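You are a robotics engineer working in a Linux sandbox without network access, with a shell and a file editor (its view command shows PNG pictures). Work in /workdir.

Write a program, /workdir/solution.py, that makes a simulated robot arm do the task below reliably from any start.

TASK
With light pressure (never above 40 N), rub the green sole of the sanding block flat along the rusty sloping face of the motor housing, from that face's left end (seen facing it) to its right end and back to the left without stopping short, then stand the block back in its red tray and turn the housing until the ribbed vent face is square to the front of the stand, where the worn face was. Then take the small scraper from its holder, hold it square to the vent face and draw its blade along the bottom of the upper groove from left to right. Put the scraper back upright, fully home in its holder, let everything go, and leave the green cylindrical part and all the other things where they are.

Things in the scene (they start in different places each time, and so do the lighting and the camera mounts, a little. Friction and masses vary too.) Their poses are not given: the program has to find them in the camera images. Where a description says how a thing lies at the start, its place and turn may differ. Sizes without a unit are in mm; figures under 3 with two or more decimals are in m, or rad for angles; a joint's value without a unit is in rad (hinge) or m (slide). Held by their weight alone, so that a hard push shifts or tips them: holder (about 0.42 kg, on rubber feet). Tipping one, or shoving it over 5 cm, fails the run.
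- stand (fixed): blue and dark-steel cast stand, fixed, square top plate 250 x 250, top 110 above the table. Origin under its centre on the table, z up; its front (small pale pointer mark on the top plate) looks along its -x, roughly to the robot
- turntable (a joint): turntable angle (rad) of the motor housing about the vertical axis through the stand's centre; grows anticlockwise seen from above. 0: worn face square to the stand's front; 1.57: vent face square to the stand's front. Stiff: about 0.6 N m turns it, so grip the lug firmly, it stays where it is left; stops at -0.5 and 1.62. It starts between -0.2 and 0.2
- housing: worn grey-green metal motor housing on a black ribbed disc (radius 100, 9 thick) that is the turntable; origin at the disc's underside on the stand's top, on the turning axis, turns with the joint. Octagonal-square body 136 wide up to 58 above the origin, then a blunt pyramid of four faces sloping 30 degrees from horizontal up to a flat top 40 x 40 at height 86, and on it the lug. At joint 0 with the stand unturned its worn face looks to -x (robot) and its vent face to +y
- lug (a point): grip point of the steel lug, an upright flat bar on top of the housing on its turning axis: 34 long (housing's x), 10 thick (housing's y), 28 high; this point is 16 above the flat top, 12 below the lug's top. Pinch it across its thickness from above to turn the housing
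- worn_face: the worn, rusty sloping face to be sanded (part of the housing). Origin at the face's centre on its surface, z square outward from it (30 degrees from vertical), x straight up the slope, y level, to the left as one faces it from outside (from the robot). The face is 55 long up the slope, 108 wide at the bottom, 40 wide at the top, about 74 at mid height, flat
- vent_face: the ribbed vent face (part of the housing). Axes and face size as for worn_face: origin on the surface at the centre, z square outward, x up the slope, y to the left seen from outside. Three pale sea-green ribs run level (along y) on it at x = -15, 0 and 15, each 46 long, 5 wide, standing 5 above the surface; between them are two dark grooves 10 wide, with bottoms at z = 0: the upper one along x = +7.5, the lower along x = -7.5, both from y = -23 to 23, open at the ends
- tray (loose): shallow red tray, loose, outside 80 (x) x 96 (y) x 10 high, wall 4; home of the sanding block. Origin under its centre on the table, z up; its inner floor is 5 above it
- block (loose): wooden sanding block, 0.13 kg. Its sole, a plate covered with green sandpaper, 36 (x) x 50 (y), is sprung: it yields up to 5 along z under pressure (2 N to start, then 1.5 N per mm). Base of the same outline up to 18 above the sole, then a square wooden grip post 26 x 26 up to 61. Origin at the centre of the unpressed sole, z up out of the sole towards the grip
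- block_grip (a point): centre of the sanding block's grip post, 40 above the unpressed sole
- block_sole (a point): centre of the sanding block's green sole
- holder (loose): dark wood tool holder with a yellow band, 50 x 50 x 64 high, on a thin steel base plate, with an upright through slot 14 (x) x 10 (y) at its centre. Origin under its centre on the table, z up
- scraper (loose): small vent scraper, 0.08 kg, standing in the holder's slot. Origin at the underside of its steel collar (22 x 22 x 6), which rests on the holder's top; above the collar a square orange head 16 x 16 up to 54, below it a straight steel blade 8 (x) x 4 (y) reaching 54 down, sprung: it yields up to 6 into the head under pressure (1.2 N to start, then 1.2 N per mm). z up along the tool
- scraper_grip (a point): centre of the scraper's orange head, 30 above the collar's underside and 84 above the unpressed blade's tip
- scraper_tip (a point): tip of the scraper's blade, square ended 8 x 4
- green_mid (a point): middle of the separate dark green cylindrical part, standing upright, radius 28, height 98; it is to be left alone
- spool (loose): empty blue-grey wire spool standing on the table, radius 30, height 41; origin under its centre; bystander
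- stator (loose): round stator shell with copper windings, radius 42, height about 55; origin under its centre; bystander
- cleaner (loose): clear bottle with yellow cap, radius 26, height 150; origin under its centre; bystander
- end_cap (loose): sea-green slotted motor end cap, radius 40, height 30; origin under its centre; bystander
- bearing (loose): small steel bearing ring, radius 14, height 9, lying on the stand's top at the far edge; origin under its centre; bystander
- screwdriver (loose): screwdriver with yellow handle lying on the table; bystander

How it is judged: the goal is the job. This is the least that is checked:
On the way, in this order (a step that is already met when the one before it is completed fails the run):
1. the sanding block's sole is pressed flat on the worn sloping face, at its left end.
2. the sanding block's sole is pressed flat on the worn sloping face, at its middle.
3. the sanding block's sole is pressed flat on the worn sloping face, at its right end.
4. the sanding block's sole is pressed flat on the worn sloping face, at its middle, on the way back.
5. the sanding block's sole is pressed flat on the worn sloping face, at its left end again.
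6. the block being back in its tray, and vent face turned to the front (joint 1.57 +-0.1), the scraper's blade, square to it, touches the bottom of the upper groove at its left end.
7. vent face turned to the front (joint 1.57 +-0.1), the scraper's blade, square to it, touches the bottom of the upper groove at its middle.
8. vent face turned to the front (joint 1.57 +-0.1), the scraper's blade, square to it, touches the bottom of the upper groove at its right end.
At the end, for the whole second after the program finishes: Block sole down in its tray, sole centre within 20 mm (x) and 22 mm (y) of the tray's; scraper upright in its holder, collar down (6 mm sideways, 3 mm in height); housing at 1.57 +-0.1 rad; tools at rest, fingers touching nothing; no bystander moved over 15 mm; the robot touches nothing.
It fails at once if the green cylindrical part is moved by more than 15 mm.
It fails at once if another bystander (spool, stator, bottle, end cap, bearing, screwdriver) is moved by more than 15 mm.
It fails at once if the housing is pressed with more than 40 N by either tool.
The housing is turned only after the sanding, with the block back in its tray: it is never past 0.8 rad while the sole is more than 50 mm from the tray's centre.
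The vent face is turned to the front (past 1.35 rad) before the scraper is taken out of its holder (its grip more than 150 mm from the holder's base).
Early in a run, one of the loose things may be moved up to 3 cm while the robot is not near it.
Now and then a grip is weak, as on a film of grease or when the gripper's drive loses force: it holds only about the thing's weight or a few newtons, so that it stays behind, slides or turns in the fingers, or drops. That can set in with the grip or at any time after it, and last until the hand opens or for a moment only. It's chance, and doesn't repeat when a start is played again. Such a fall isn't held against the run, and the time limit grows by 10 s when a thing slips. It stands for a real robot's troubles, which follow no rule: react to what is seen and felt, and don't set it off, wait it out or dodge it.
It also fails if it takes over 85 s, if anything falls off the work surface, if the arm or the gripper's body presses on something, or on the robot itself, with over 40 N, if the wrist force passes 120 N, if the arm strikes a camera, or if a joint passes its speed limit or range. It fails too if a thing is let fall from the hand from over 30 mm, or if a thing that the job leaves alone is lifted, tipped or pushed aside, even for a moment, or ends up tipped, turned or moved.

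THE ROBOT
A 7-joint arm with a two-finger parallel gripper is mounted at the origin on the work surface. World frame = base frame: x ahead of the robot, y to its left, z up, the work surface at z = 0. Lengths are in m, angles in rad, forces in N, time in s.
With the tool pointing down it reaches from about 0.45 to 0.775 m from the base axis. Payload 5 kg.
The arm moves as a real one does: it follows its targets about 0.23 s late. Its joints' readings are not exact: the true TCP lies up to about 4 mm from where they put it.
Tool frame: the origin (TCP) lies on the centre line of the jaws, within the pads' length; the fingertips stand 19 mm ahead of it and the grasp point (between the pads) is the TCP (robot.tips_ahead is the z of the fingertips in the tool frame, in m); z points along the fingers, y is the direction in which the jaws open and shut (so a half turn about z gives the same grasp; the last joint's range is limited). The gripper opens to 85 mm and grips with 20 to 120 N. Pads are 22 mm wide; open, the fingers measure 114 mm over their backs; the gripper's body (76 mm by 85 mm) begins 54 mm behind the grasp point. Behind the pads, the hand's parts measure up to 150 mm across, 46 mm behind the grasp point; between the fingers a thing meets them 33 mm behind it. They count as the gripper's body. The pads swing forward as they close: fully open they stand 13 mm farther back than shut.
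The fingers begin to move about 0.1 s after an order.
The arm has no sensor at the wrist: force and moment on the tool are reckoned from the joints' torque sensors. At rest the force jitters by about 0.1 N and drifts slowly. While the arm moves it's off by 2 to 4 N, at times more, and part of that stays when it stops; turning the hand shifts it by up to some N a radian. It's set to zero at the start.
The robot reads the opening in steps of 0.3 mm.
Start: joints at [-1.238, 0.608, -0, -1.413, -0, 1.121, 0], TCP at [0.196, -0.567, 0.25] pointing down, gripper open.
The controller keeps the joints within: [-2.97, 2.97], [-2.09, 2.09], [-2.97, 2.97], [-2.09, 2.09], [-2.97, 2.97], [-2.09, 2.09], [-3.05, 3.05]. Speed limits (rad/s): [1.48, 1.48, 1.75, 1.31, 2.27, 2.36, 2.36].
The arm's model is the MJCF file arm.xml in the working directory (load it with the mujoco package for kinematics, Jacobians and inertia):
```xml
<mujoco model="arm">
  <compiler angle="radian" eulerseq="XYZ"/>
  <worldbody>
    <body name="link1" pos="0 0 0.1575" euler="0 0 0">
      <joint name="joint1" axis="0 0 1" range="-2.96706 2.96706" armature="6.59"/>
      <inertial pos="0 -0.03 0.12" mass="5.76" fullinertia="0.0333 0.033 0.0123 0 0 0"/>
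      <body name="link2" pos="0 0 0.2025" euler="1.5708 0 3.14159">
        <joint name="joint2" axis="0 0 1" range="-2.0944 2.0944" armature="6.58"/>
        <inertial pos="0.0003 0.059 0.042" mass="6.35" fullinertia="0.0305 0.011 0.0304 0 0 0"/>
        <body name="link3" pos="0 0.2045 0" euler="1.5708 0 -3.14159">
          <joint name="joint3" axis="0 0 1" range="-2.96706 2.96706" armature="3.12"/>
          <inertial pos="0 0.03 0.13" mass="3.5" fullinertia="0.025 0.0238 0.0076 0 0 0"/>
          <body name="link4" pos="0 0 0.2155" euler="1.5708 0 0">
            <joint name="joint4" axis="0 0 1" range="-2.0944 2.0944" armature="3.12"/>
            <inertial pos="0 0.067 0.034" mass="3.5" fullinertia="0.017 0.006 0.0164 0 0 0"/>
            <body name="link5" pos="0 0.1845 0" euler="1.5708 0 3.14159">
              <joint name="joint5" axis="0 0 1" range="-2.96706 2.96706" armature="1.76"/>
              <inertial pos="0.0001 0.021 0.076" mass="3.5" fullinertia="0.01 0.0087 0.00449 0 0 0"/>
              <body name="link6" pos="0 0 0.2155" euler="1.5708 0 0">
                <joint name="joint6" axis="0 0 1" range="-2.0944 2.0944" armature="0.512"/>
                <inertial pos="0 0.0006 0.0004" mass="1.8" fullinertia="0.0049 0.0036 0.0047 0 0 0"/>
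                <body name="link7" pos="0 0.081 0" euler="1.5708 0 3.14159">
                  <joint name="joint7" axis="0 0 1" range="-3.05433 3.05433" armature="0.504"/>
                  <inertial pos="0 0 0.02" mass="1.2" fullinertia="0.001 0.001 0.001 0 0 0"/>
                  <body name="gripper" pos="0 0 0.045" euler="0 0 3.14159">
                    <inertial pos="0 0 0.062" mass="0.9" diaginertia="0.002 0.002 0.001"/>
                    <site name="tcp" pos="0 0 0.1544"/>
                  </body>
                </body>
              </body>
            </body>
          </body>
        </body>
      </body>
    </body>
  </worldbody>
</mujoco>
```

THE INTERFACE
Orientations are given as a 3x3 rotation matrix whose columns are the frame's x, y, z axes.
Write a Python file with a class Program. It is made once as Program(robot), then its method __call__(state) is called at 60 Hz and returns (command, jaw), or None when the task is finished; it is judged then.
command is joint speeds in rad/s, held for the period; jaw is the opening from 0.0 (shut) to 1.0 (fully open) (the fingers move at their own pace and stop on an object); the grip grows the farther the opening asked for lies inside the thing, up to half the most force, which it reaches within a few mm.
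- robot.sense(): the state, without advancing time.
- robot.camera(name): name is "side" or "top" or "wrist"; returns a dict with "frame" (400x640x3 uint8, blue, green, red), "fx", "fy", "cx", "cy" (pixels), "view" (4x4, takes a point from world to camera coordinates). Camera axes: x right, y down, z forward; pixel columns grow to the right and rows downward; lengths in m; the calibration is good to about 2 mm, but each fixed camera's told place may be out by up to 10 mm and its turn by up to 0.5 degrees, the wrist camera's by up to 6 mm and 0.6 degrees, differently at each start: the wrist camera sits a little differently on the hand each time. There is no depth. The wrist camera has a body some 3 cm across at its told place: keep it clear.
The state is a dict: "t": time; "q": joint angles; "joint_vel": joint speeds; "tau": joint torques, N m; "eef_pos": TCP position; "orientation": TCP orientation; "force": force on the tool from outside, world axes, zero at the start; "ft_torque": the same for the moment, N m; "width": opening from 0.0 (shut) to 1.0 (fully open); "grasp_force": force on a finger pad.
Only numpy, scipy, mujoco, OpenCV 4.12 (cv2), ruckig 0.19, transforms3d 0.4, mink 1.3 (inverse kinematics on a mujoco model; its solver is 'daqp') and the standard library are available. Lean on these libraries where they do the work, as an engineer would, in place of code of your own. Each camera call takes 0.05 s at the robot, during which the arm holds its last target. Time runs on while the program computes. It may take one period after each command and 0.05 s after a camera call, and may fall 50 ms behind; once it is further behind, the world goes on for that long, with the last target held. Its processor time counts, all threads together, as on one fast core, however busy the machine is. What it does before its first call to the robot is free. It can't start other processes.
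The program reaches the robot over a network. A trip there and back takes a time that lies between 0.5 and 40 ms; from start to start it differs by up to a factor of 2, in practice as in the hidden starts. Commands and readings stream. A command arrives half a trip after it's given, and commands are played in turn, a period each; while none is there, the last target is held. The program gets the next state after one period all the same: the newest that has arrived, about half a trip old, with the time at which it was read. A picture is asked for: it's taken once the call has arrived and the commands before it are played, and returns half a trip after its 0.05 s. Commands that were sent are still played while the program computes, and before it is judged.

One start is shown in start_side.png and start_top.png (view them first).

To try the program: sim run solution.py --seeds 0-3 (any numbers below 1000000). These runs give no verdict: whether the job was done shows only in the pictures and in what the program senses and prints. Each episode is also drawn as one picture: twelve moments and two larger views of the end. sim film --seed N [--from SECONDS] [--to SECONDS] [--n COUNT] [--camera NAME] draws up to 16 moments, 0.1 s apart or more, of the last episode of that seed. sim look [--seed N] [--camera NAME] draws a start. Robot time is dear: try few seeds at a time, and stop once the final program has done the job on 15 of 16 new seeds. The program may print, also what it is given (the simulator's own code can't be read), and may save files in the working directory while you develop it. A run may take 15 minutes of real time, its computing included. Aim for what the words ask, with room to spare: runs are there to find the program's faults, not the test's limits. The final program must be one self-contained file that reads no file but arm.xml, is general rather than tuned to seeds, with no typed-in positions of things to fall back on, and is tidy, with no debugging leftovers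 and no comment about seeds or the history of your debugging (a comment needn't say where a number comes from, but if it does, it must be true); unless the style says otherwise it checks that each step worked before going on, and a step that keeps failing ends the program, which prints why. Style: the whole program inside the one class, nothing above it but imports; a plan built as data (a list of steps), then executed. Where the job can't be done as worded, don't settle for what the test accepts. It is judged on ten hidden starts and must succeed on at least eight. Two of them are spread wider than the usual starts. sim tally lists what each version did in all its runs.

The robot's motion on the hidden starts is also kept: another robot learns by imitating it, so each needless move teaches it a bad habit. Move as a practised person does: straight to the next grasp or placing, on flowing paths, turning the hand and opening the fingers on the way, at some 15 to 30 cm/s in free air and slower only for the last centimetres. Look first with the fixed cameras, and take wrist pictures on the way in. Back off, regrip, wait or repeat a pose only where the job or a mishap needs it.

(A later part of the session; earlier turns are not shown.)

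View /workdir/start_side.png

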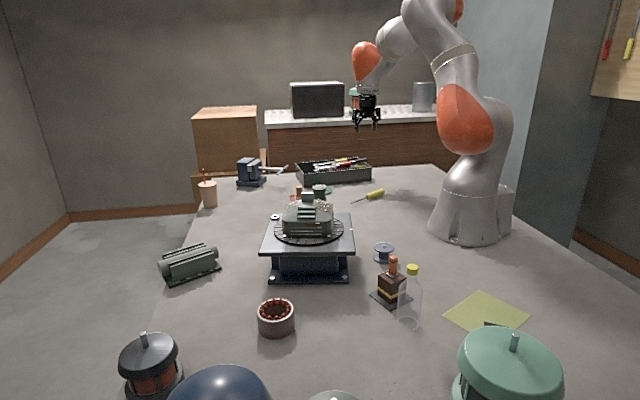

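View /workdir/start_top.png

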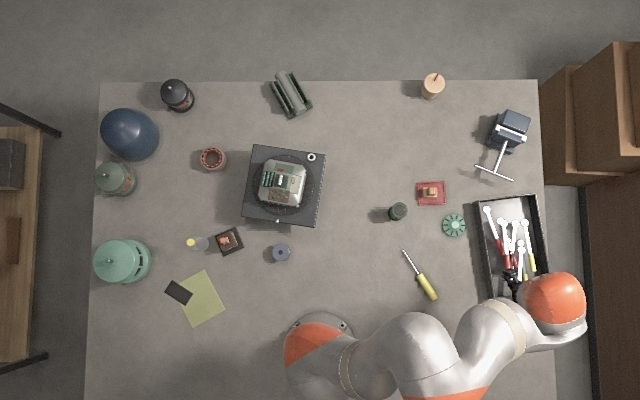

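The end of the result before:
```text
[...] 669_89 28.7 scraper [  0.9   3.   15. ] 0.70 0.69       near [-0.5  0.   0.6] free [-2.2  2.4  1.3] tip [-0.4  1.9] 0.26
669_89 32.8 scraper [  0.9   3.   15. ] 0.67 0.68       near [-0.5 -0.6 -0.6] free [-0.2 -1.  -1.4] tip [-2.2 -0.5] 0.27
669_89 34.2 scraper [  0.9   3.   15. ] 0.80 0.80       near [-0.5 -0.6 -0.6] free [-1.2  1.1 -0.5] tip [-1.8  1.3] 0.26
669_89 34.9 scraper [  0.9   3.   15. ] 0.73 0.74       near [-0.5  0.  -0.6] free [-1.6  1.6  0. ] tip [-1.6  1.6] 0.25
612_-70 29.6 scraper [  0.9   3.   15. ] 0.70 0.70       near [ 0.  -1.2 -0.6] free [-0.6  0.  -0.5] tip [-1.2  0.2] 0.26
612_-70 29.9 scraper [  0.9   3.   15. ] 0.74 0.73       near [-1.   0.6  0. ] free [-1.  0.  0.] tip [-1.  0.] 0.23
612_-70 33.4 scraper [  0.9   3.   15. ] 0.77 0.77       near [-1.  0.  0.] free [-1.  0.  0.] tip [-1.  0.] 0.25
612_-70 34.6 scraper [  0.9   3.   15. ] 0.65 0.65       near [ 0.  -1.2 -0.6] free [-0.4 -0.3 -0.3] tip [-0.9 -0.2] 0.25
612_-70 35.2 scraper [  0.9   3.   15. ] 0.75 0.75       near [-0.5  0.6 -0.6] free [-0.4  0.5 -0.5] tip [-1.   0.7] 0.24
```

```bash
cd /workdir; cat > dev/t13.py <<'E'
import sys,glob; sys.path[:0]=['.','dev']
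from solution import *; import pickle
s=Program(None); cols={}
for name in ('block','scraper'):
  R=[]
  for fn in sorted(glob.glob('data/r_*.pkl'))+['data/g_1.pkl']:
    if '612_-6' in fn: continue
    D=pickle.load(open(fn,'rb')); G={}
    for pic in D['pics']:
        n,g,q=pic['grip']
        if n!=name or pic['step']=='seated' or ('627_-4' in fn and 8<pic['t']<15): continue
        if 'r_' in fn: g=G.setdefault(sum(a[0]<pic['t'] and a[1][:4]=='take' for a in D['notes']),g)
        s.held,s.quarter=n,q; points,layers,w=s.grip_marks(); low,high=np.array([270,40]),np.array([470,390])
        maps=s.complete(s.evidence(pic,s.shapes[n],low,high))
        warmth = s.tints(pic)[low[1]:high[1], low[0]:high[0], :2].sum(axis=2)
        change = cv2.Sobel(cv2.GaussianBlur(warmth, (0, 0), 2.5, sigmaY=1.2), -1, 0, 1, scale=1 / 8); change = change * np.abs(change) / (change ** 2 + 0.025 ** 2)
        maps=np.concatenate([maps,[change]]); px=s.project(pic,s.apply(pic['hand']@g,points)); o=np.arange(-15,16)
        u,v=(np.round(px).astype(int)-low).T; side=(layers==0)[:,None]
        r=maps[layers[:,None],np.clip(v[:,None]+o*~side,0,349),u[:,None]+o*side]*np.where(layers==9,np.sign(w),1)[:,None]
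        r=r.reshape(-1,5,31).mean(1); r=np.c_[r,np.ones(len(r))]; R.append(r.ravel())
  im=cv2.resize(np.uint8(np.clip(R,0,1)*255),None,fx=5,fy=9,interpolation=0); im=cv2.cvtColor(im,8); im[:,77::160]=(0,0,255); cols[name]=im
W=max(i.shape[1] for i in cols.values()); cv2.imwrite('pics/a.png',np.vstack([cv2.copyMakeBorder(i,0,10,0,W-i.shape[1],0) for i in cols.values()]))
E
python dev/t13.py
```

View /workdir/pics/a.png

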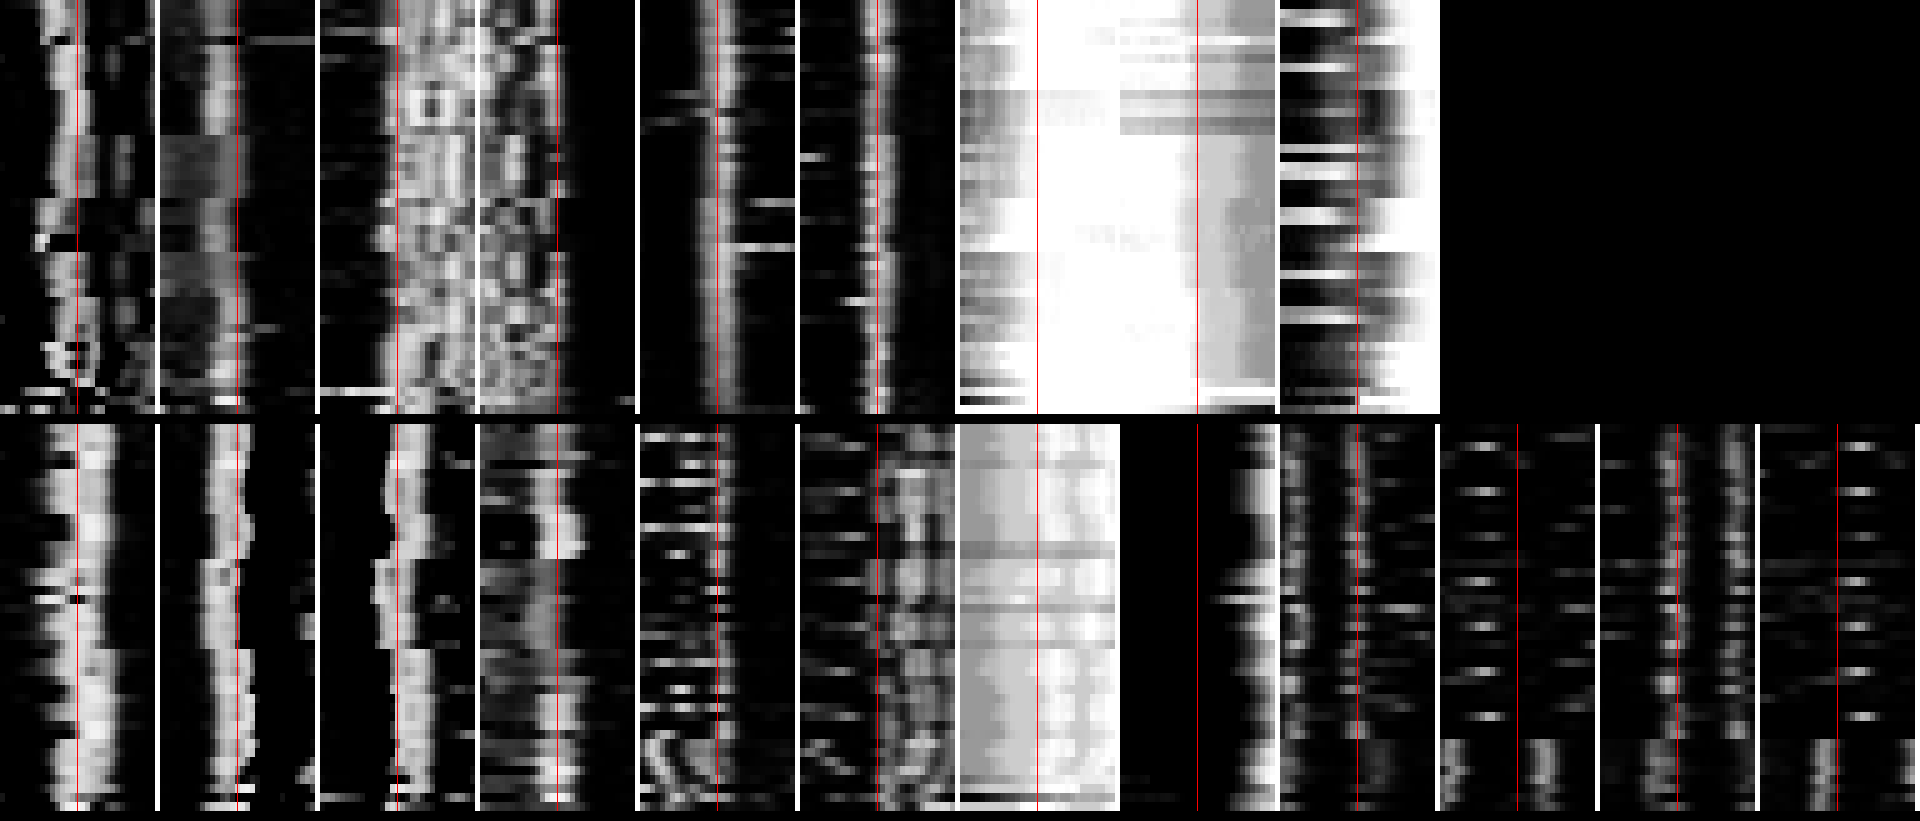

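```bash
cd /workdir; python - <<'E'
import sys; sys.path.insert(0,'dev')
from ed import Ed
e=Ed()
e.r("(a, -14, -28.4), (a, 14, -28.4), warming, 0.2), ((-12, 0, 20.2), (-12, 8, 20.2)","(a, -14, -29.8), (a, 14, -29.8), warming, 0.16), ((-10.7, 0, 20), (-10.7, 8, 20)")
e.r("((11.3, -7, -22), (11.3, 7, -22), level, 0.1)","((12, -7, -22), (12, 7, -22), level, 0.1), ((a, -20, -47), (a, 20, -47), level, -0.05)")
e.r("upright, 0.05), ((a - 2, b, -24), (a - 12, b, -24), upright, 0.1)","upright, 0.05), ((a - 2, b, -24), (a - 12, b, -24), upright, 0.15)")
e.r("((a, 0, -32), (a, 0, -40), colour, -0.15)","((a, 0, -35), (a, 0, -40), colour, -0.08)")
e.r("((12, 3, 20), (-10, 3, 21)","((12, 3, 20), (-7, 3, 21)")
e.r("(7.4, -23.6, 1), (8, 13, -1), (8, 15.8, 1)","(7.4, -23.2, 1), (8, 12, -1), (8, 16.2, 1)")
e.between("        score, grip = yield from best_near(self.grip, (3","    def grip_marks",'''        score, _ = yield from best_near(self.grip, (4, 2, 1), (0.0005, 0.0006, 0.01))
        self.DBG = score, 0, _, self.grip, 0
        if score < 0.6 or self.slipped:
            _, rough = yield from best_near(self.grip, (8, 16, 22), (0.001, 0.0013, 0.03))
            better, grip = yield from best_near(rough, (3, 3, 4), (0.0004, 0.0005, 0.008))
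            self.DBG = score, better, _, grip, 0
            if better > score + (0.04 if self.slipped else 0.15):
                score, self.grip, self.slipped = better, grip, True
        pic["screens"].append((shape.hulls, hand @ self.grip @ self.quarter))
        return score > 0.3

''')
e.between("    def slipped(","    def gripped(","")
e.between("        # length: grip point","        self.plan = [",'''        # length: grip point to working end. seat: height of the grip point when at home, entry: depth of the home.
        # quarters: quarter turns of the tool in the hand, with their cost; the scraper is held so that its
        # blade's long side runs along the groove. track, ends: x and y of the stroke on the face.
        # rests: ways to lie on its side, as quarter turns, tilt, and height of the grip point.
        self.tools = {
            "block": SimpleNamespace(
                home="tray", thickness=0.026, length=0.040, seat=0.045, entry=0.0,
                quarters={0: 0, 2: 0, 1: 4, 3: 4}, face=worn, track=0.0, ends=(0.032, -0.032, 0.032),
                preload=2.0, spring=1500, squeeze=0.0022, rests=((0, 0.12, 0.0155), (1, 0.27, 0.018), (1, 0, 0.025))),
            "scraper": SimpleNamespace(
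                home="holder", thickness=0.016, length=0.084, seat=0.094, entry=0.054,
                quarters={1: 0, 3: 0}, face=vent, track=0.0075, ends=(0.024, -0.024),
                preload=1.2, spring=1200, squeeze=0.003,
                rests=((0, 0.06, 0.0095), (1, 0.06, 0.0095), (0, -0.13, 0.015), (1, -0.16, 0.016)))}
''')
e.r('''        self.mount = None  ''','''        self.slipped = False            # that pose is no longer the one it was grasped in
        self.alarm = None               # trouble noticed by a looking job
        self.last_had = None            # where the hand last had a tool
        self.mount = None  ''')
e.r("                self.sight = None\n                failures","                self.sight = self.alarm = None\n                failures")
e.between("    def remedy(","    # ------------------------------------------------------------------ steps",'''    @staticmethod
    def remedy(action, *tool):
        """The steps that lead on after a failure."""
        actions = {"take": ("restore", "take"), "rub": ("restore", "take", "rub"), "stow": ("restore",)}
        return [(name, *tool) for name in actions.get(action, (action,))]

''')
e.between("    def take(self","    def turn(self",'''    def take(self, name):
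        """Grasp a tool at its home and lift it clear."""
        tool = self.tools[name]
        self.last_had = self.at[name][:3, 3]
        yield from self.grasp(name, *self.choose_grasp(name), 0.018, lambda wide: self.see_at_home(name, wide))
        yield from self.move(self.raised(self.pose(self.lead), tool.entry + 0.015), 0.12)

    def grasp(self, name, grip, quarter, play, look):
        """Come down on a tool with some play between the fingers, looking at it on the way, and shut them."""
        def above(height):
            return lambda: self.raised(self.at[name] @ np.linalg.inv(grip @ quarter), height)

        thickness = self.tools[name].thickness
        self.open_to(thickness + play)
        seen = self.watch(self.approach(look, above(0.05), name, 0.075))
        yield from self.travel(above(0.13))
        yield from self.move(above(0.05), 0.16)
        yield from self.require(seen, f"the {name} is not to be seen")
        if (yield from self.descend([(above(0.015), 0.1), (above(0), 0.06)], 12)):
            yield from self.move(above(0.05), 0.1)
            raise self.Mishap("the fingers met something on the way down")
        yield from self.close(thickness, above(0.05))
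        self.held, self.quarter, self.slipped = name, quarter, False
        grip = np.linalg.inv(self.hand()) @ self.at[name] @ quarter.T
        self.grip = self.gripped(grip[0, 3], grip[2, 3], self.pitch(grip))

    def rub(self, name):
        """Press the tool's working end on its face and draw it from end to end."""
        tool, first, last = self.tools[name], self.tools[name].ends[0], self.tools[name].ends[-1]

        def spot(y, height):
            return lambda: (self.at["housing"] @ tool.face @ self.frame((tool.track, y, height + tool.length))
                            @ np.linalg.inv(self.grip))

        def check_grip(pic):
            if not (yield from self.see_grip(pic)) or self.slipped:
                self.alarm = f"the {name} has slipped in the fingers"
            return True

        def view(wide):
            pic = self.picture()
            yield from check_grip(pic)
            if self.state["grasp_force"] < 40:
                self.alarm = "the grip has gone weak"
            return (yield from self.see_housing(pic, 0.3 if wide else 0.04))

        seen = self.watch(self.after(0.3, lambda: check_grip(self.picture())),
                          self.approach(view, spot(first, 0.022), "housing", 0.055))
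        yield from self.travel(spot(first, 0.06))
        yield from self.move(spot(first, 0.022), 0.09)
        yield from self.require(seen, "the housing is not to be seen")
        try:
            yield from self.stroke(tool, spot)
        except self.Mishap:
            self.halt()
            self.slipped = True
            yield from self.move(self.shifted(self.pose(self.lead), 0.04 * self.normal(tool)), 0.08)
            raise
        seen = self.watch(self.after(0.3, lambda: check_grip(self.picture())))
        yield from self.move(spot(last, 0.015)(), 0.07)
        yield from self.move(spot(last, 0.06)(), 0.13)
        yield from self.require(seen, f"the {name} is not to be seen")

    def stroke(self, tool, spot):
        """Touch down at the first end, then sweep, trimming the depth by the force felt."""
        normal, wanted = self.normal(tool), tool.preload + tool.spring * tool.squeeze
        y, depth, free, felt = tool.ends[0], tool.squeeze, deque([self.force()], maxlen=18), []
        surface = spot(y, 0)()[:3, 3]

        def height():
            return (self.state["eef_pos"] - surface) @ normal

        def push(periods=9):
            return self.force(periods) - np.mean(free, axis=0)

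        def pressed():
            if height() > 0.005:
                free.append(self.state["force"])
            return push(4) @ normal > (wanted + 2 if height() < 0.005 else 10)

        def trim():
            nonlocal depth
            felt.append(push() @ normal)
            error = wanted - felt[-1]
            depth += self.DT * 1.6 / tool.spring * np.clip(error - np.clip(error, -0.7, 0.7), -6, 3)
            if abs(depth - tool.squeeze) > 0.0035:
                raise self.Mishap("the face is not felt where it was seen")
            if np.linalg.norm(push(4)) > 18:
                raise self.Mishap("the tool meets too much resistance")

        if ((yield from self.move(spot(y, 0.008), 0.05, pressed)) or (yield from self.move(spot(y, -depth), 0.02, pressed))
                or (yield from self.settle(0.0005, pressed))):
            depth = -height() - 1 / tool.spring
        trim()
        while not wanted - 1.8 < felt[-1] < wanted + 2.5:
            yield from self.move(spot(y, -depth), 0.02)
            trim()
        felt.clear()
        for y in tool.ends[1:]:
            while abs((self.state["eef_pos"] - spot(y, -depth)()[:3, 3]) @ self.pose(self.lead)[:3, 1]) > 0.0015:
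                self.advance(self.steering(spot(y, -depth)()), 0.045)
                yield
                self.check_held()
                trim()
        self.DBG = (round(1000 * (depth - tool.squeeze), 1), np.percentile(felt, (0, 50, 100)).round(1))
        if np.percentile(felt, 5) < 1.5:
            raise self.Mishap("the pressure was lost on the way")

    def stow(self, name):
        """Stand the tool in its home and let go. After a slip, its seat is felt for."""
        tool = self.tools[name]
        turn = self.choose_placing(name, self.grip, self.quarter)[1]

        def above(height, aside=0.0):
            def goal():
                pose = self.at[tool.home] @ self.frame((0, 0, tool.seat + height)) @ turn @ self.quarter.T
                return pose @ self.frame((aside, 0, 0)) @ np.linalg.inv(self.grip)
            return goal

        def view(wide):
            pic = self.picture()
            self.slipped |= not (yield from self.see_grip(pic))
            return (yield from self.see_home(pic, tool.home, wide))

        hover = tool.entry + 0.025
        seen = self.watch(self.approach(view, above(hover), tool.home, 0.06))
        yield from self.travel(above(hover + 0.06))
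        yield from self.move(above(hover), 0.13)
        yield from self.require(seen, f"the {tool.home} is not to be seen")
        margin, beyond, creep = (0.016, 0.014, 0.018) if self.slipped else (0.005, 0.0, 0.025)
        for aside in (0, 0.004, -0.004, 0.008, -0.008) if tool.entry else (0,):
            legs = [(above(tool.entry + margin, aside), 0.07)]
            if tool.entry:
                legs += [(above(tool.entry - margin - 0.004, aside), 0.025), (above(margin, aside), 0.07)]
            yield from self.descend(legs + [(above(-beyond, aside), creep)], 5)
            if self.state["eef_pos"][2] - above(0)()[2, 3] < margin + 0.002:
                break
            yield from self.move(above(tool.entry + margin, aside), 0.08)
            yield from self.settle(0.003)
        else:
            self.slipped = True
            raise self.Mishap(f"the {name} does not go into the {tool.home}")
        self.held = None
        self.at[name] = self.at[tool.home] @ self.frame((0, 0, tool.seat)) @ turn
        yield from self.release(tool.thickness + 0.018)
        start = self.pose(self.lead)
        seen = self.watch(self.after(0.5, lambda: self.see_at_home(name, self.slipped)))
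        yield from self.move(self.raised(start, 0.04), 0.14)
        yield from self.move(self.raised(start, 0.13), 0.2)
        yield from self.require(seen, f"the {name} is not seen standing in the {tool.home}")

    def restore(self, name):
        """Get a tool back into its home, from the hand or from wherever it fell."""
        if not self.held:
            if (yield from self.find(name)):
                return
            yield from self.grasp(name, *self.choose_rescue(name), 0.03, lambda wide: self.see_fallen(name))
            self.slipped = True
            yield from self.move(self.raised(self.pose(self.lead), 0.08), 0.12)
        yield from self.stow(name)

    def find(self, name):
        """Look for a tool that is not in the hand. True if it stands in its home."""
        tool = self.tools[name]
        home = self.at[tool.home][:3, 3]
        self.open_to(tool.thickness + 0.03)
        if np.linalg.norm((self.lead[:3] - home)[:2]) < 0.06:
            yield from self.move(self.raised(self.pose(self.lead), max(tool.seat + 0.1 - self.lead[2], 0)), 0.2)
            yield from self.settle(0.003)
            if self.complete(self.see_at_home(name, True)):
                return True
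        radius, angle = np.hypot(*self.last_had[:2]), np.arctan2(*self.last_had[1::-1])
        for out, lean in ((-0.03, 0.0), (-0.03, 0.35), (0.08, -0.2)):
            reach = np.clip(radius + out, 0.45, 0.72)
            lookout = self.spun(angle) @ self.frame((reach, 0, 0.34), (0, lean, 0)) @ np.diag([1.0, -1, -1, 1])
            yield from self.travel(lambda: lookout)
            yield from self.settle(0.003)
            if self.complete(self.see_at_home(name, True)):
                return True
            if self.complete(self.see_anywhere(name)):
                return False
        raise self.Mishap(f"the {name} is nowhere to be seen")

''')
e.r('''                                        above(0.04), "housing"))''','''                                        above(0.035), "housing", 0.05))''')
e.r('''        yield from self.descend([(above(0), 0.07)], above(0.05))
''','''        if (yield from self.descend([(above(0), 0.07)], 12)):
            yield from self.move(above(0.05), 0.1)
            raise self.Mishap("the fingers met something on the way down")
''')
e.between("    def choose_placing(","    def strain(",'''    def choose_rescue(self, name):
        """The cheapest grasp of a fallen tool that keeps the fingertips off the ground and lets it be stood up."""
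        ground = self.apply(self.at[name], self.shapes[name].points)[:, 2].min()
        options = []
        for pitch in np.radians(np.arange(15, 70, 10)):
            for turns in range(4):
                quarter = self.spun(turns * np.pi / 2)
                there = self.at[name] @ np.linalg.inv(self.gripped(0, 0, pitch) @ self.frame((0, 0, -0.004)) @ quarter)
                tips = self.apply(there, self.rect(11, 15, 19))[:, 2].min()
                there = self.raised(there, max(ground + 0.003 - tips, 0))
                grip = np.linalg.inv(there) @ self.at[name] @ quarter.T
                if there[2, 2] < -0.55 and abs(there[2, 1]) < 0.4:
                    cost = self.awkwardness(there, name) + self.choose_placing(name, grip, quarter)[0] + pitch - 2 * there[2, 2]
                    options.append((cost, grip, quarter))
        cost, grip, quarter = min(options, key=lambda option: option[0], default=(np.inf, None, None))
        if cost > 45:
            raise self.Mishap(f"the {name} lies where it cannot be picked up and stood upright")
        return grip, quarter

    def choose_placing(self, name, grip, quarter):
        """The cheapest way round for a tool to go into its home: (cost, turn)."""
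        tool, options = self.tools[name], []
        for turns in range(4):
            turn = self.spun(turns * np.pi / 2)
            there = self.at[tool.home] @ self.frame((0, 0, tool.seat)) @ turn @ np.linalg.inv(grip @ quarter)
            crosswise = turns % 2 * (30 if tool.entry else 4)
            options.append((self.awkwardness(there, name) + abs(self.steering(there)[5] - self.lead[5]) + crosswise, turn))
        return min(options, key=lambda option: option[0])

    def awkwardness(self, hand, name):
        """Cost of a hand pose: for being hard to reach, and for coming close to other things."""
        fingers, body = (self.apply(hand, self.shapes[part]) for part in ("fingers", "hand"))
        points, axis = np.vstack([fingers, body]), self.at["stand"][:2, 3]
        plate = np.abs(self.apply(np.linalg.inv(self.at["stand"]), points)[:, :2]).max(axis=1) - 0.125
        on_stand = hand[2, 3] > self.STAND_TOP + 0.01
        gaps = [body[:, 2], np.maximum(plate, points[:, 2] - self.STAND_TOP)[len(fingers) * on_stand:]]
        others = [(self.at[other][:2, 3], 0.03, self.at[other][2, 3] + 0.025) for other in self.tools if other != name]
        for xy, radius, height in [(axis, 0.08, 0.172), (axis, 0.03, self.LUG_TOP), *others, *self.posts]:
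            gaps.append(np.maximum(np.linalg.norm(points[:, :2] - xy, axis=1) - radius, points[:, 2] - height))
        gap = min(map(np.min, gaps))
        return (max(self.strain(hand), self.strain(self.raised(hand, 0.15)))
                + np.interp(gap, (-0.05, 0.005, 0.015, 0.035), (100, 20, 4, 0)))

''')
e.between("            # the hand's outer","    def finger_hulls",'''            # outermost points of the fingers, and of the knuckles, body, wrist and camera
            "fingers": np.vstack([rect(11, 30, 17), rect(13, 38, -15)]),
            "hand": np.vstack([rect(20, 55, -32), box(20, 68, -75, -46), box(38, 43, -110, -54), rect(38, 0, -54),
                               rect(45, 45, -160), box(60, 60, -300, -230), box(18, 18, -142, -106, 69, -22)])}

''')
e.r("stop=None, carrying=True):","stop=None):"); e.r("            if carrying:\n                self.check_held()","            self.check_held()")
e.between("    def descend(","    def settle(",'''    def descend(self, legs, limit):
        """Go down by legs of (goal, speed). True if stopped by a force above the limit."""
        free = deque([self.force()[2]], maxlen=30)

        def blocked():
            rise = self.force(3)[2] - np.median(free)
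            if rise < limit / 3:
                free.append(self.state["force"][2])
            return rise > limit

        for goal, speed in legs:
            if (yield from self.move(goal, speed, blocked)):
                return True
        return (yield from self.settle(0.0012, blocked))

''')
e.between("    def check_held(","    def hand(",'''    def check_held(self):
        if self.held:
            self.last_had = self.state["eef_pos"]
            if self.width() < self.tools[self.held].thickness - 0.006:
                name, self.held = self.held, None
                raise self.Mishap(f"the {name} is no longer in the hand")
        if self.alarm:
            raise self.Mishap(self.alarm)

''')
e.between("    def watch(","    def require(",'''    def watch(self, *jobs):
        """Run looking jobs alongside the motion; the last one's result turns up in the list returned."""
        result = []

        def run():
            for job in jobs:
                outcome = yield from job
            result.append(outcome)
        self.sight = run()
        return result

''')
e.r('''            self.check_held()
        if not result[0]:''','''        self.check_held()
        if not result[0]:''')
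e.r("def approach(self, look, goal, name):","def approach(self, look, goal, name, close):"); e.r("for limit in (0.045, 0.01):","for limit in (close, 0.01):")
e.r("while distance() > 0.1 and not (distance() < 0.2 and in_view()):","while distance() > close + 0.04 and not (distance() < 0.22 and in_view()):")
e.between("    def see_upright(","    def see_grip(",'''    def see_upright(self, pic, name, guess, reach, spread, height_doubt=0.002):
        """Update the pose of a thing standing level, searching within reach and spread (yaw) of a guess."""
        stride = 0.04 if name == "housing" else 0.1
        count = int(np.ceil(spread / stride))
        guesses = [guess @ self.spun(stride * k) for k in range(-count, count + 1)]
        pose, quality = yield from self.fit(pic, name, guesses, reach, (0.02, 0.02, height_doubt, 0.005, 0.005, 0.1))
        if quality >= 0.45:
            self.at[name] = self.levelled(pose)
        return quality >= 0.45

    def see_housing(self, pic, spread):
        guess = self.at["housing"]
        return (yield from self.see_upright(pic, "housing", guess, 0.025 if spread > 0.2 else 0.008, spread, 0.004))

    def see_home(self, pic, name, wide):
        guess = self.raised(self.at[name], -self.at[name][2, 3])
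        return (yield from self.see_upright(pic, name, guess, 0.055 if wide else 0.008, 0.3 if wide else 0.1))

    def see_at_home(self, name, wide):
        """Find a tool's home, and the tool standing in it."""
        tool, pic = self.tools[name], self.picture()
        offset = self.levelled(np.linalg.inv(self.at[tool.home]) @ self.at[name])
        if not (yield from self.see_home(pic, tool.home, wide)):
            return False
        offset[:3, 3] = *offset[:2, 3] * (not wide), tool.seat
        self.at[name] = self.at[tool.home] @ offset
        pic["screens"].append((self.shapes[tool.home].hulls, self.at[tool.home]))
        reach, spread = (0.022, 0.6) if wide and not tool.entry else (0.006, 0.2)
        if not (yield from self.see_upright(pic, name, self.at[name], reach, spread, 0.0007)):
            return False
        return np.abs(self.apply(np.linalg.inv(self.at[tool.home]), self.at[name][:3, 3])[:2]).max() < 0.0185

    def see_anywhere(self, name):
        """Search the wrist picture for a fallen tool: try each way it can rest on each patch of its colour."""
        pic, shape = self.picture(), self.shapes[name + " lying"]
        patches = cv2.morphologyEx(np.uint8(shape.colour(*cv2.split(self.tints(pic))[:2]) > 0.7), cv2.MORPH_OPEN, np.ones((5, 5)))
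        _, _, stats, centres = cv2.connectedComponentsWithStats(patches)
        camera = np.linalg.inv(pic["view"])
        rests = [self.frame((0, 0, height), (0, np.pi / 2 + tilt, 0)) @ self.spun(turns * np.pi / 2)
                 for turns, tilt, height in self.tools[name].rests]
        rests = [self.spun(yaw) @ rest for rest in rests for yaw in np.arange(32) * np.pi / 16]
        if name == "block":
            rests += [self.frame((0, 0, 0.04), (0, 0, yaw)) for yaw in np.arange(16) * np.pi / 16]
        middle, places = shape.paint.mean(axis=0), []
        for (u, v), area in zip(centres[1:], stats[1:, cv2.CC_STAT_AREA]):
            ray = camera[:3, :3] @ ((u - pic["cx"]) / pic["fx"], (v - pic["cy"]) / pic["fy"], 1)

            def at_height(z, ray=ray):
                return camera[:3, 3] + ray * (z - camera[2, 3]) / ray[2]

            on_stand = np.abs(self.apply(np.linalg.inv(self.at["stand"]), at_height(0.13))[:2]).max() < 0.125
            ground = self.STAND_TOP + 0.004 if on_stand else 0.0
            guesses = [self.shifted(rest, at_height(ground + self.apply(rest, middle)[2]) - self.apply(rest, middle))
                       for rest in rests]
            face = self.at["housing"] @ self.tools[name].face @ self.frame((0, 0, self.tools[name].length))
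            slide = self.apply(np.linalg.inv(face), at_height(face[2, 3]))
            if name == "block" and np.linalg.norm(slide) < 0.06:
                guesses = [face @ self.frame((*slide[:2], 0), (0, 0, yaw)) for yaw in np.arange(16) * np.pi / 16]
            if area > 80:
                places.append((np.linalg.norm((at_height(ground) - self.last_had)[:2]), guesses))
        fits = [(None, 0)]
        for _, guesses in sorted(places, key=lambda place: place[0])[:5]:
            fits.append((yield from self.fit(pic, name + " lying", guesses, 0.01, (0.01,) * 3 + (0.05,) * 3, 3)))
        pose, quality = max(fits, key=lambda fit: fit[1])
        if quality >= 0.5:
            self.at[name] = pose
        return quality >= 0.5

    def see_fallen(self, name):
        """Sharpen the pose of a fallen tool; if this view is poor, the earlier one stands."""
        pose, quality = yield from self.fit(self.picture(), name + " lying", [self.at[name]], 0.01, (0.003,) * 3 + (0.03,) * 3)
        if quality >= 0.5:
            self.at[name] = pose
        return True

''')
e.r('''            # outermost points''','''            "block lying": self.shape(
                rings(rect(17.7, 24.5, -40), rect(17.6, 24.4, -28.4), rect(17.6, 24.4, -22.5), rect(12.3, 12.3, 20.4))
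                + uprights(box(12.2, 12.2, -21, 19)) + uprights(box(17.7, 24.5, -40, -22)), 0.004, block,
                wood, np.vstack([band(18, 25, -25), band(13, 13, -12, 0, 12), rect(7, 7, 21)])),
            "scraper lying": self.shape(
                head + ring(collar[:4]) + uprights(blade), 0.003, scraper, orange, band(8, 8, -18, -6, 6, 20)),
            # outermost points''')
e.r('''        ribs = [''','''        ribs = [''')
e.r('''        return {
            "pads"''','''        shapes = {
            "pads"''')
e.r('''box(18, 18, -142, -106, 69, -22)])}
''','''box(18, 18, -142, -106, 69, -22)])}
        # In the wrist camera the housing's outlines measure 1 % under their size, judged by touching the faces.
        centre = np.array([0, 0, worn[2, 3]])
        shapes["housing"].points = centre + 0.991 * (shapes["housing"].points - centre)
        return shapes
''')
e.r("        if quality < 0.6:\n            yield from self.move(self.raised(hand","        if quality < 0.8:\n            yield from self.move(self.raised(hand")
e.save()
e=Ed('dev/tail.py')
e.r("'finish','find'","'finish','find','restore'"); e.r("yield from f(*a)","return (yield from f(*a))")
e.r("reach,doubt):\n","reach,doubt,*a):\n"); e.r("reach,doubt)\n","reach,doubt,*a)\n")
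e.r("    def picture(",'''    def see_grip(s,pic):
        r=yield from super().see_grip(pic); g=s.grip; pic['gs']=(round(float(s.DBG[0]),2),round(float(s.DBG[1]),2),s.slipped,round(g[0,3]*1000,1),round(g[2,3]*1000,1),round(np.degrees(s.pitch(g)),1))
        s.fits.append(dict(i=pic['i'],name=s.held or 'block',pose=pic['hand']@g@s.quarter,q=1,screens=pic['screens'][:1],t=s.state['t'],gs=pic['gs'])); return r
    def picture(''')
e.r("        print('tag',","        print('grips',*[f\"{p['gs'][0]}/{p['gs'][1]}\" if p['gs'][1] else p['gs'][0] for p in s.pics if 'gs' in p],'pads',round(s.fits[0]['q'],2))\n        print('tag',")
e.save()
e=Ed('dev/show.py'); e.r("ex=''","ex=str([float(a) for a in f['gs']]) if 'gs' in f else ''"); e.save()
E
sed -i 's/s.held,s.quarter=name,q;/s.held,s.quarter=name,q; s.slipped=False;/' dev/t11.py
OMP_NUM_THREADS=1 python dev/t11.py bs data/g_1.pkl data/r_{5,62,63,66,612_-70}*.pkl | awk '{$0=$0} /MOVED/ || /^1 / || $0 !~ / 0.00 /' | cut -c1-60,90-170;  OMP_NUM_THREADS=1 python dev/t4.py | cut -c1-17,125-200
```

```text
1 5.4 block [  0.8   2.9  15. ] 0.69 0.00       near [ 1.  - ] tip [ 0.   0.1] 0.04
1 8.8 block [  0.   0.  15.] 0.68 0.00       near [-0.2  1.8tip [ 0.8  3. ] 0.03
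p00 0.53 pa0.95 [89        [(15, 0, 0.0), (15, -1, 0.0)]
p01 0.51 pa0.97 [91        [(15, 0, 0.0), (15, -1, 0.0)]
p02 0.51 pa0.97 [93        [(15, 0, 1.7), (15, -1, 0.0)]
p03 0.51 pa0.99 [84        [(15, 0, 0.0), (15, -1, 0.0)]
p04 0.52 pa0.97 [87        [(15, 0, 0.0), (15, -1, 0.0)]
p05 0.5 pa0.97 [s7        [(15, 0, 0.0), (22, -1, 19.6)]
p06 0.51 pa0.99 [88        [(15, 0, 1.1), (15, 1, 0.0)]
p07 0.5 pa0.96 [s9        [(15, 0, 0.0), (15, 1, 0.0)]
p08 0.51 pa0.99 [90        [(15, 0, 0.0), (15, -1, 0.0)]
p09 0.68 pa0.97 [89        [(22, 0, 0.0), (22, 1, 0.0)]
p10 0.55 pa0.97 [80        [(15, 0, 0.0), (15, -1, 0.0)]
p11 0.51 pa0.94 [89        [(15, 0, 0.0), (15, -1, 0.0)]
p12 0.55 pa0.94 [77        [(15, 0, 1.9), (15, -1, 0.0)]
p13 0.53 pa0.97 [90        [(15, 0, 0.0), (15, -1, 1.6)]
p14 0.52 pa0.86 [88        [(15, 0, 0.0), (15, -1, 0.0)]
p15 0.55 pa0.97 [85        [(15, 0, 0.0), (15, -1, 7.6)]
p16 0.57 pa0.96 [82        [(15, 0, 0.0), (15, -1, 0.0)]
p17 0.51 pa0.99 [90        [(15, 0, 0.0), (15, 1, 0.0)]
p18 0.55 pa0.99 [90        [(15, 0, 0.0), (15, 1, 0.0)]
p19 0.5 pa0.97 [s5        [(15, 0, 8.1), (15, -1, 0.0)]
p20 0.51 pa0.97 [84        [(15, 0, 0.8), (15, -1, 0.0)]
p21 0.52 pa0.97 [84        [(15, 0, 0.0), (15, -1, 0.0)]
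p22 0.5 pa0.99 [s8        [(15, 0, 0.0), (15, -1, 0.0)]
p23 0.54 pa0.99 [75        [(15, 0, 0.0), (15, -1, 0.1)]
[-0.833 -0.176  0
Traceback (most recent call last):
  File "/workdir/dev/t11.py", line 15, in <module>
    print(fn[7:-4],round(p['t'],1),name,vec(g),f'{a:.2f} {b:.2f}','MOVED' if b>a+.15 else '     ','near',vec(g1)-vec(g),'free',vec(g2)-vec(g),'tip',tip(name,g2)-tip(name,g),round(time.process_time()-t,2))
                                                                                                         ~~~^^^^
  File "/workdir/dev/t11.py", line 5, in <lambda>
    vec=lambda g:np.array([g[0,3]*1000,g[2,3]*1000,np.degrees(s.pitch(g))])
                           ~^^^^^
IndexError: invalid index to scalar variable.
```

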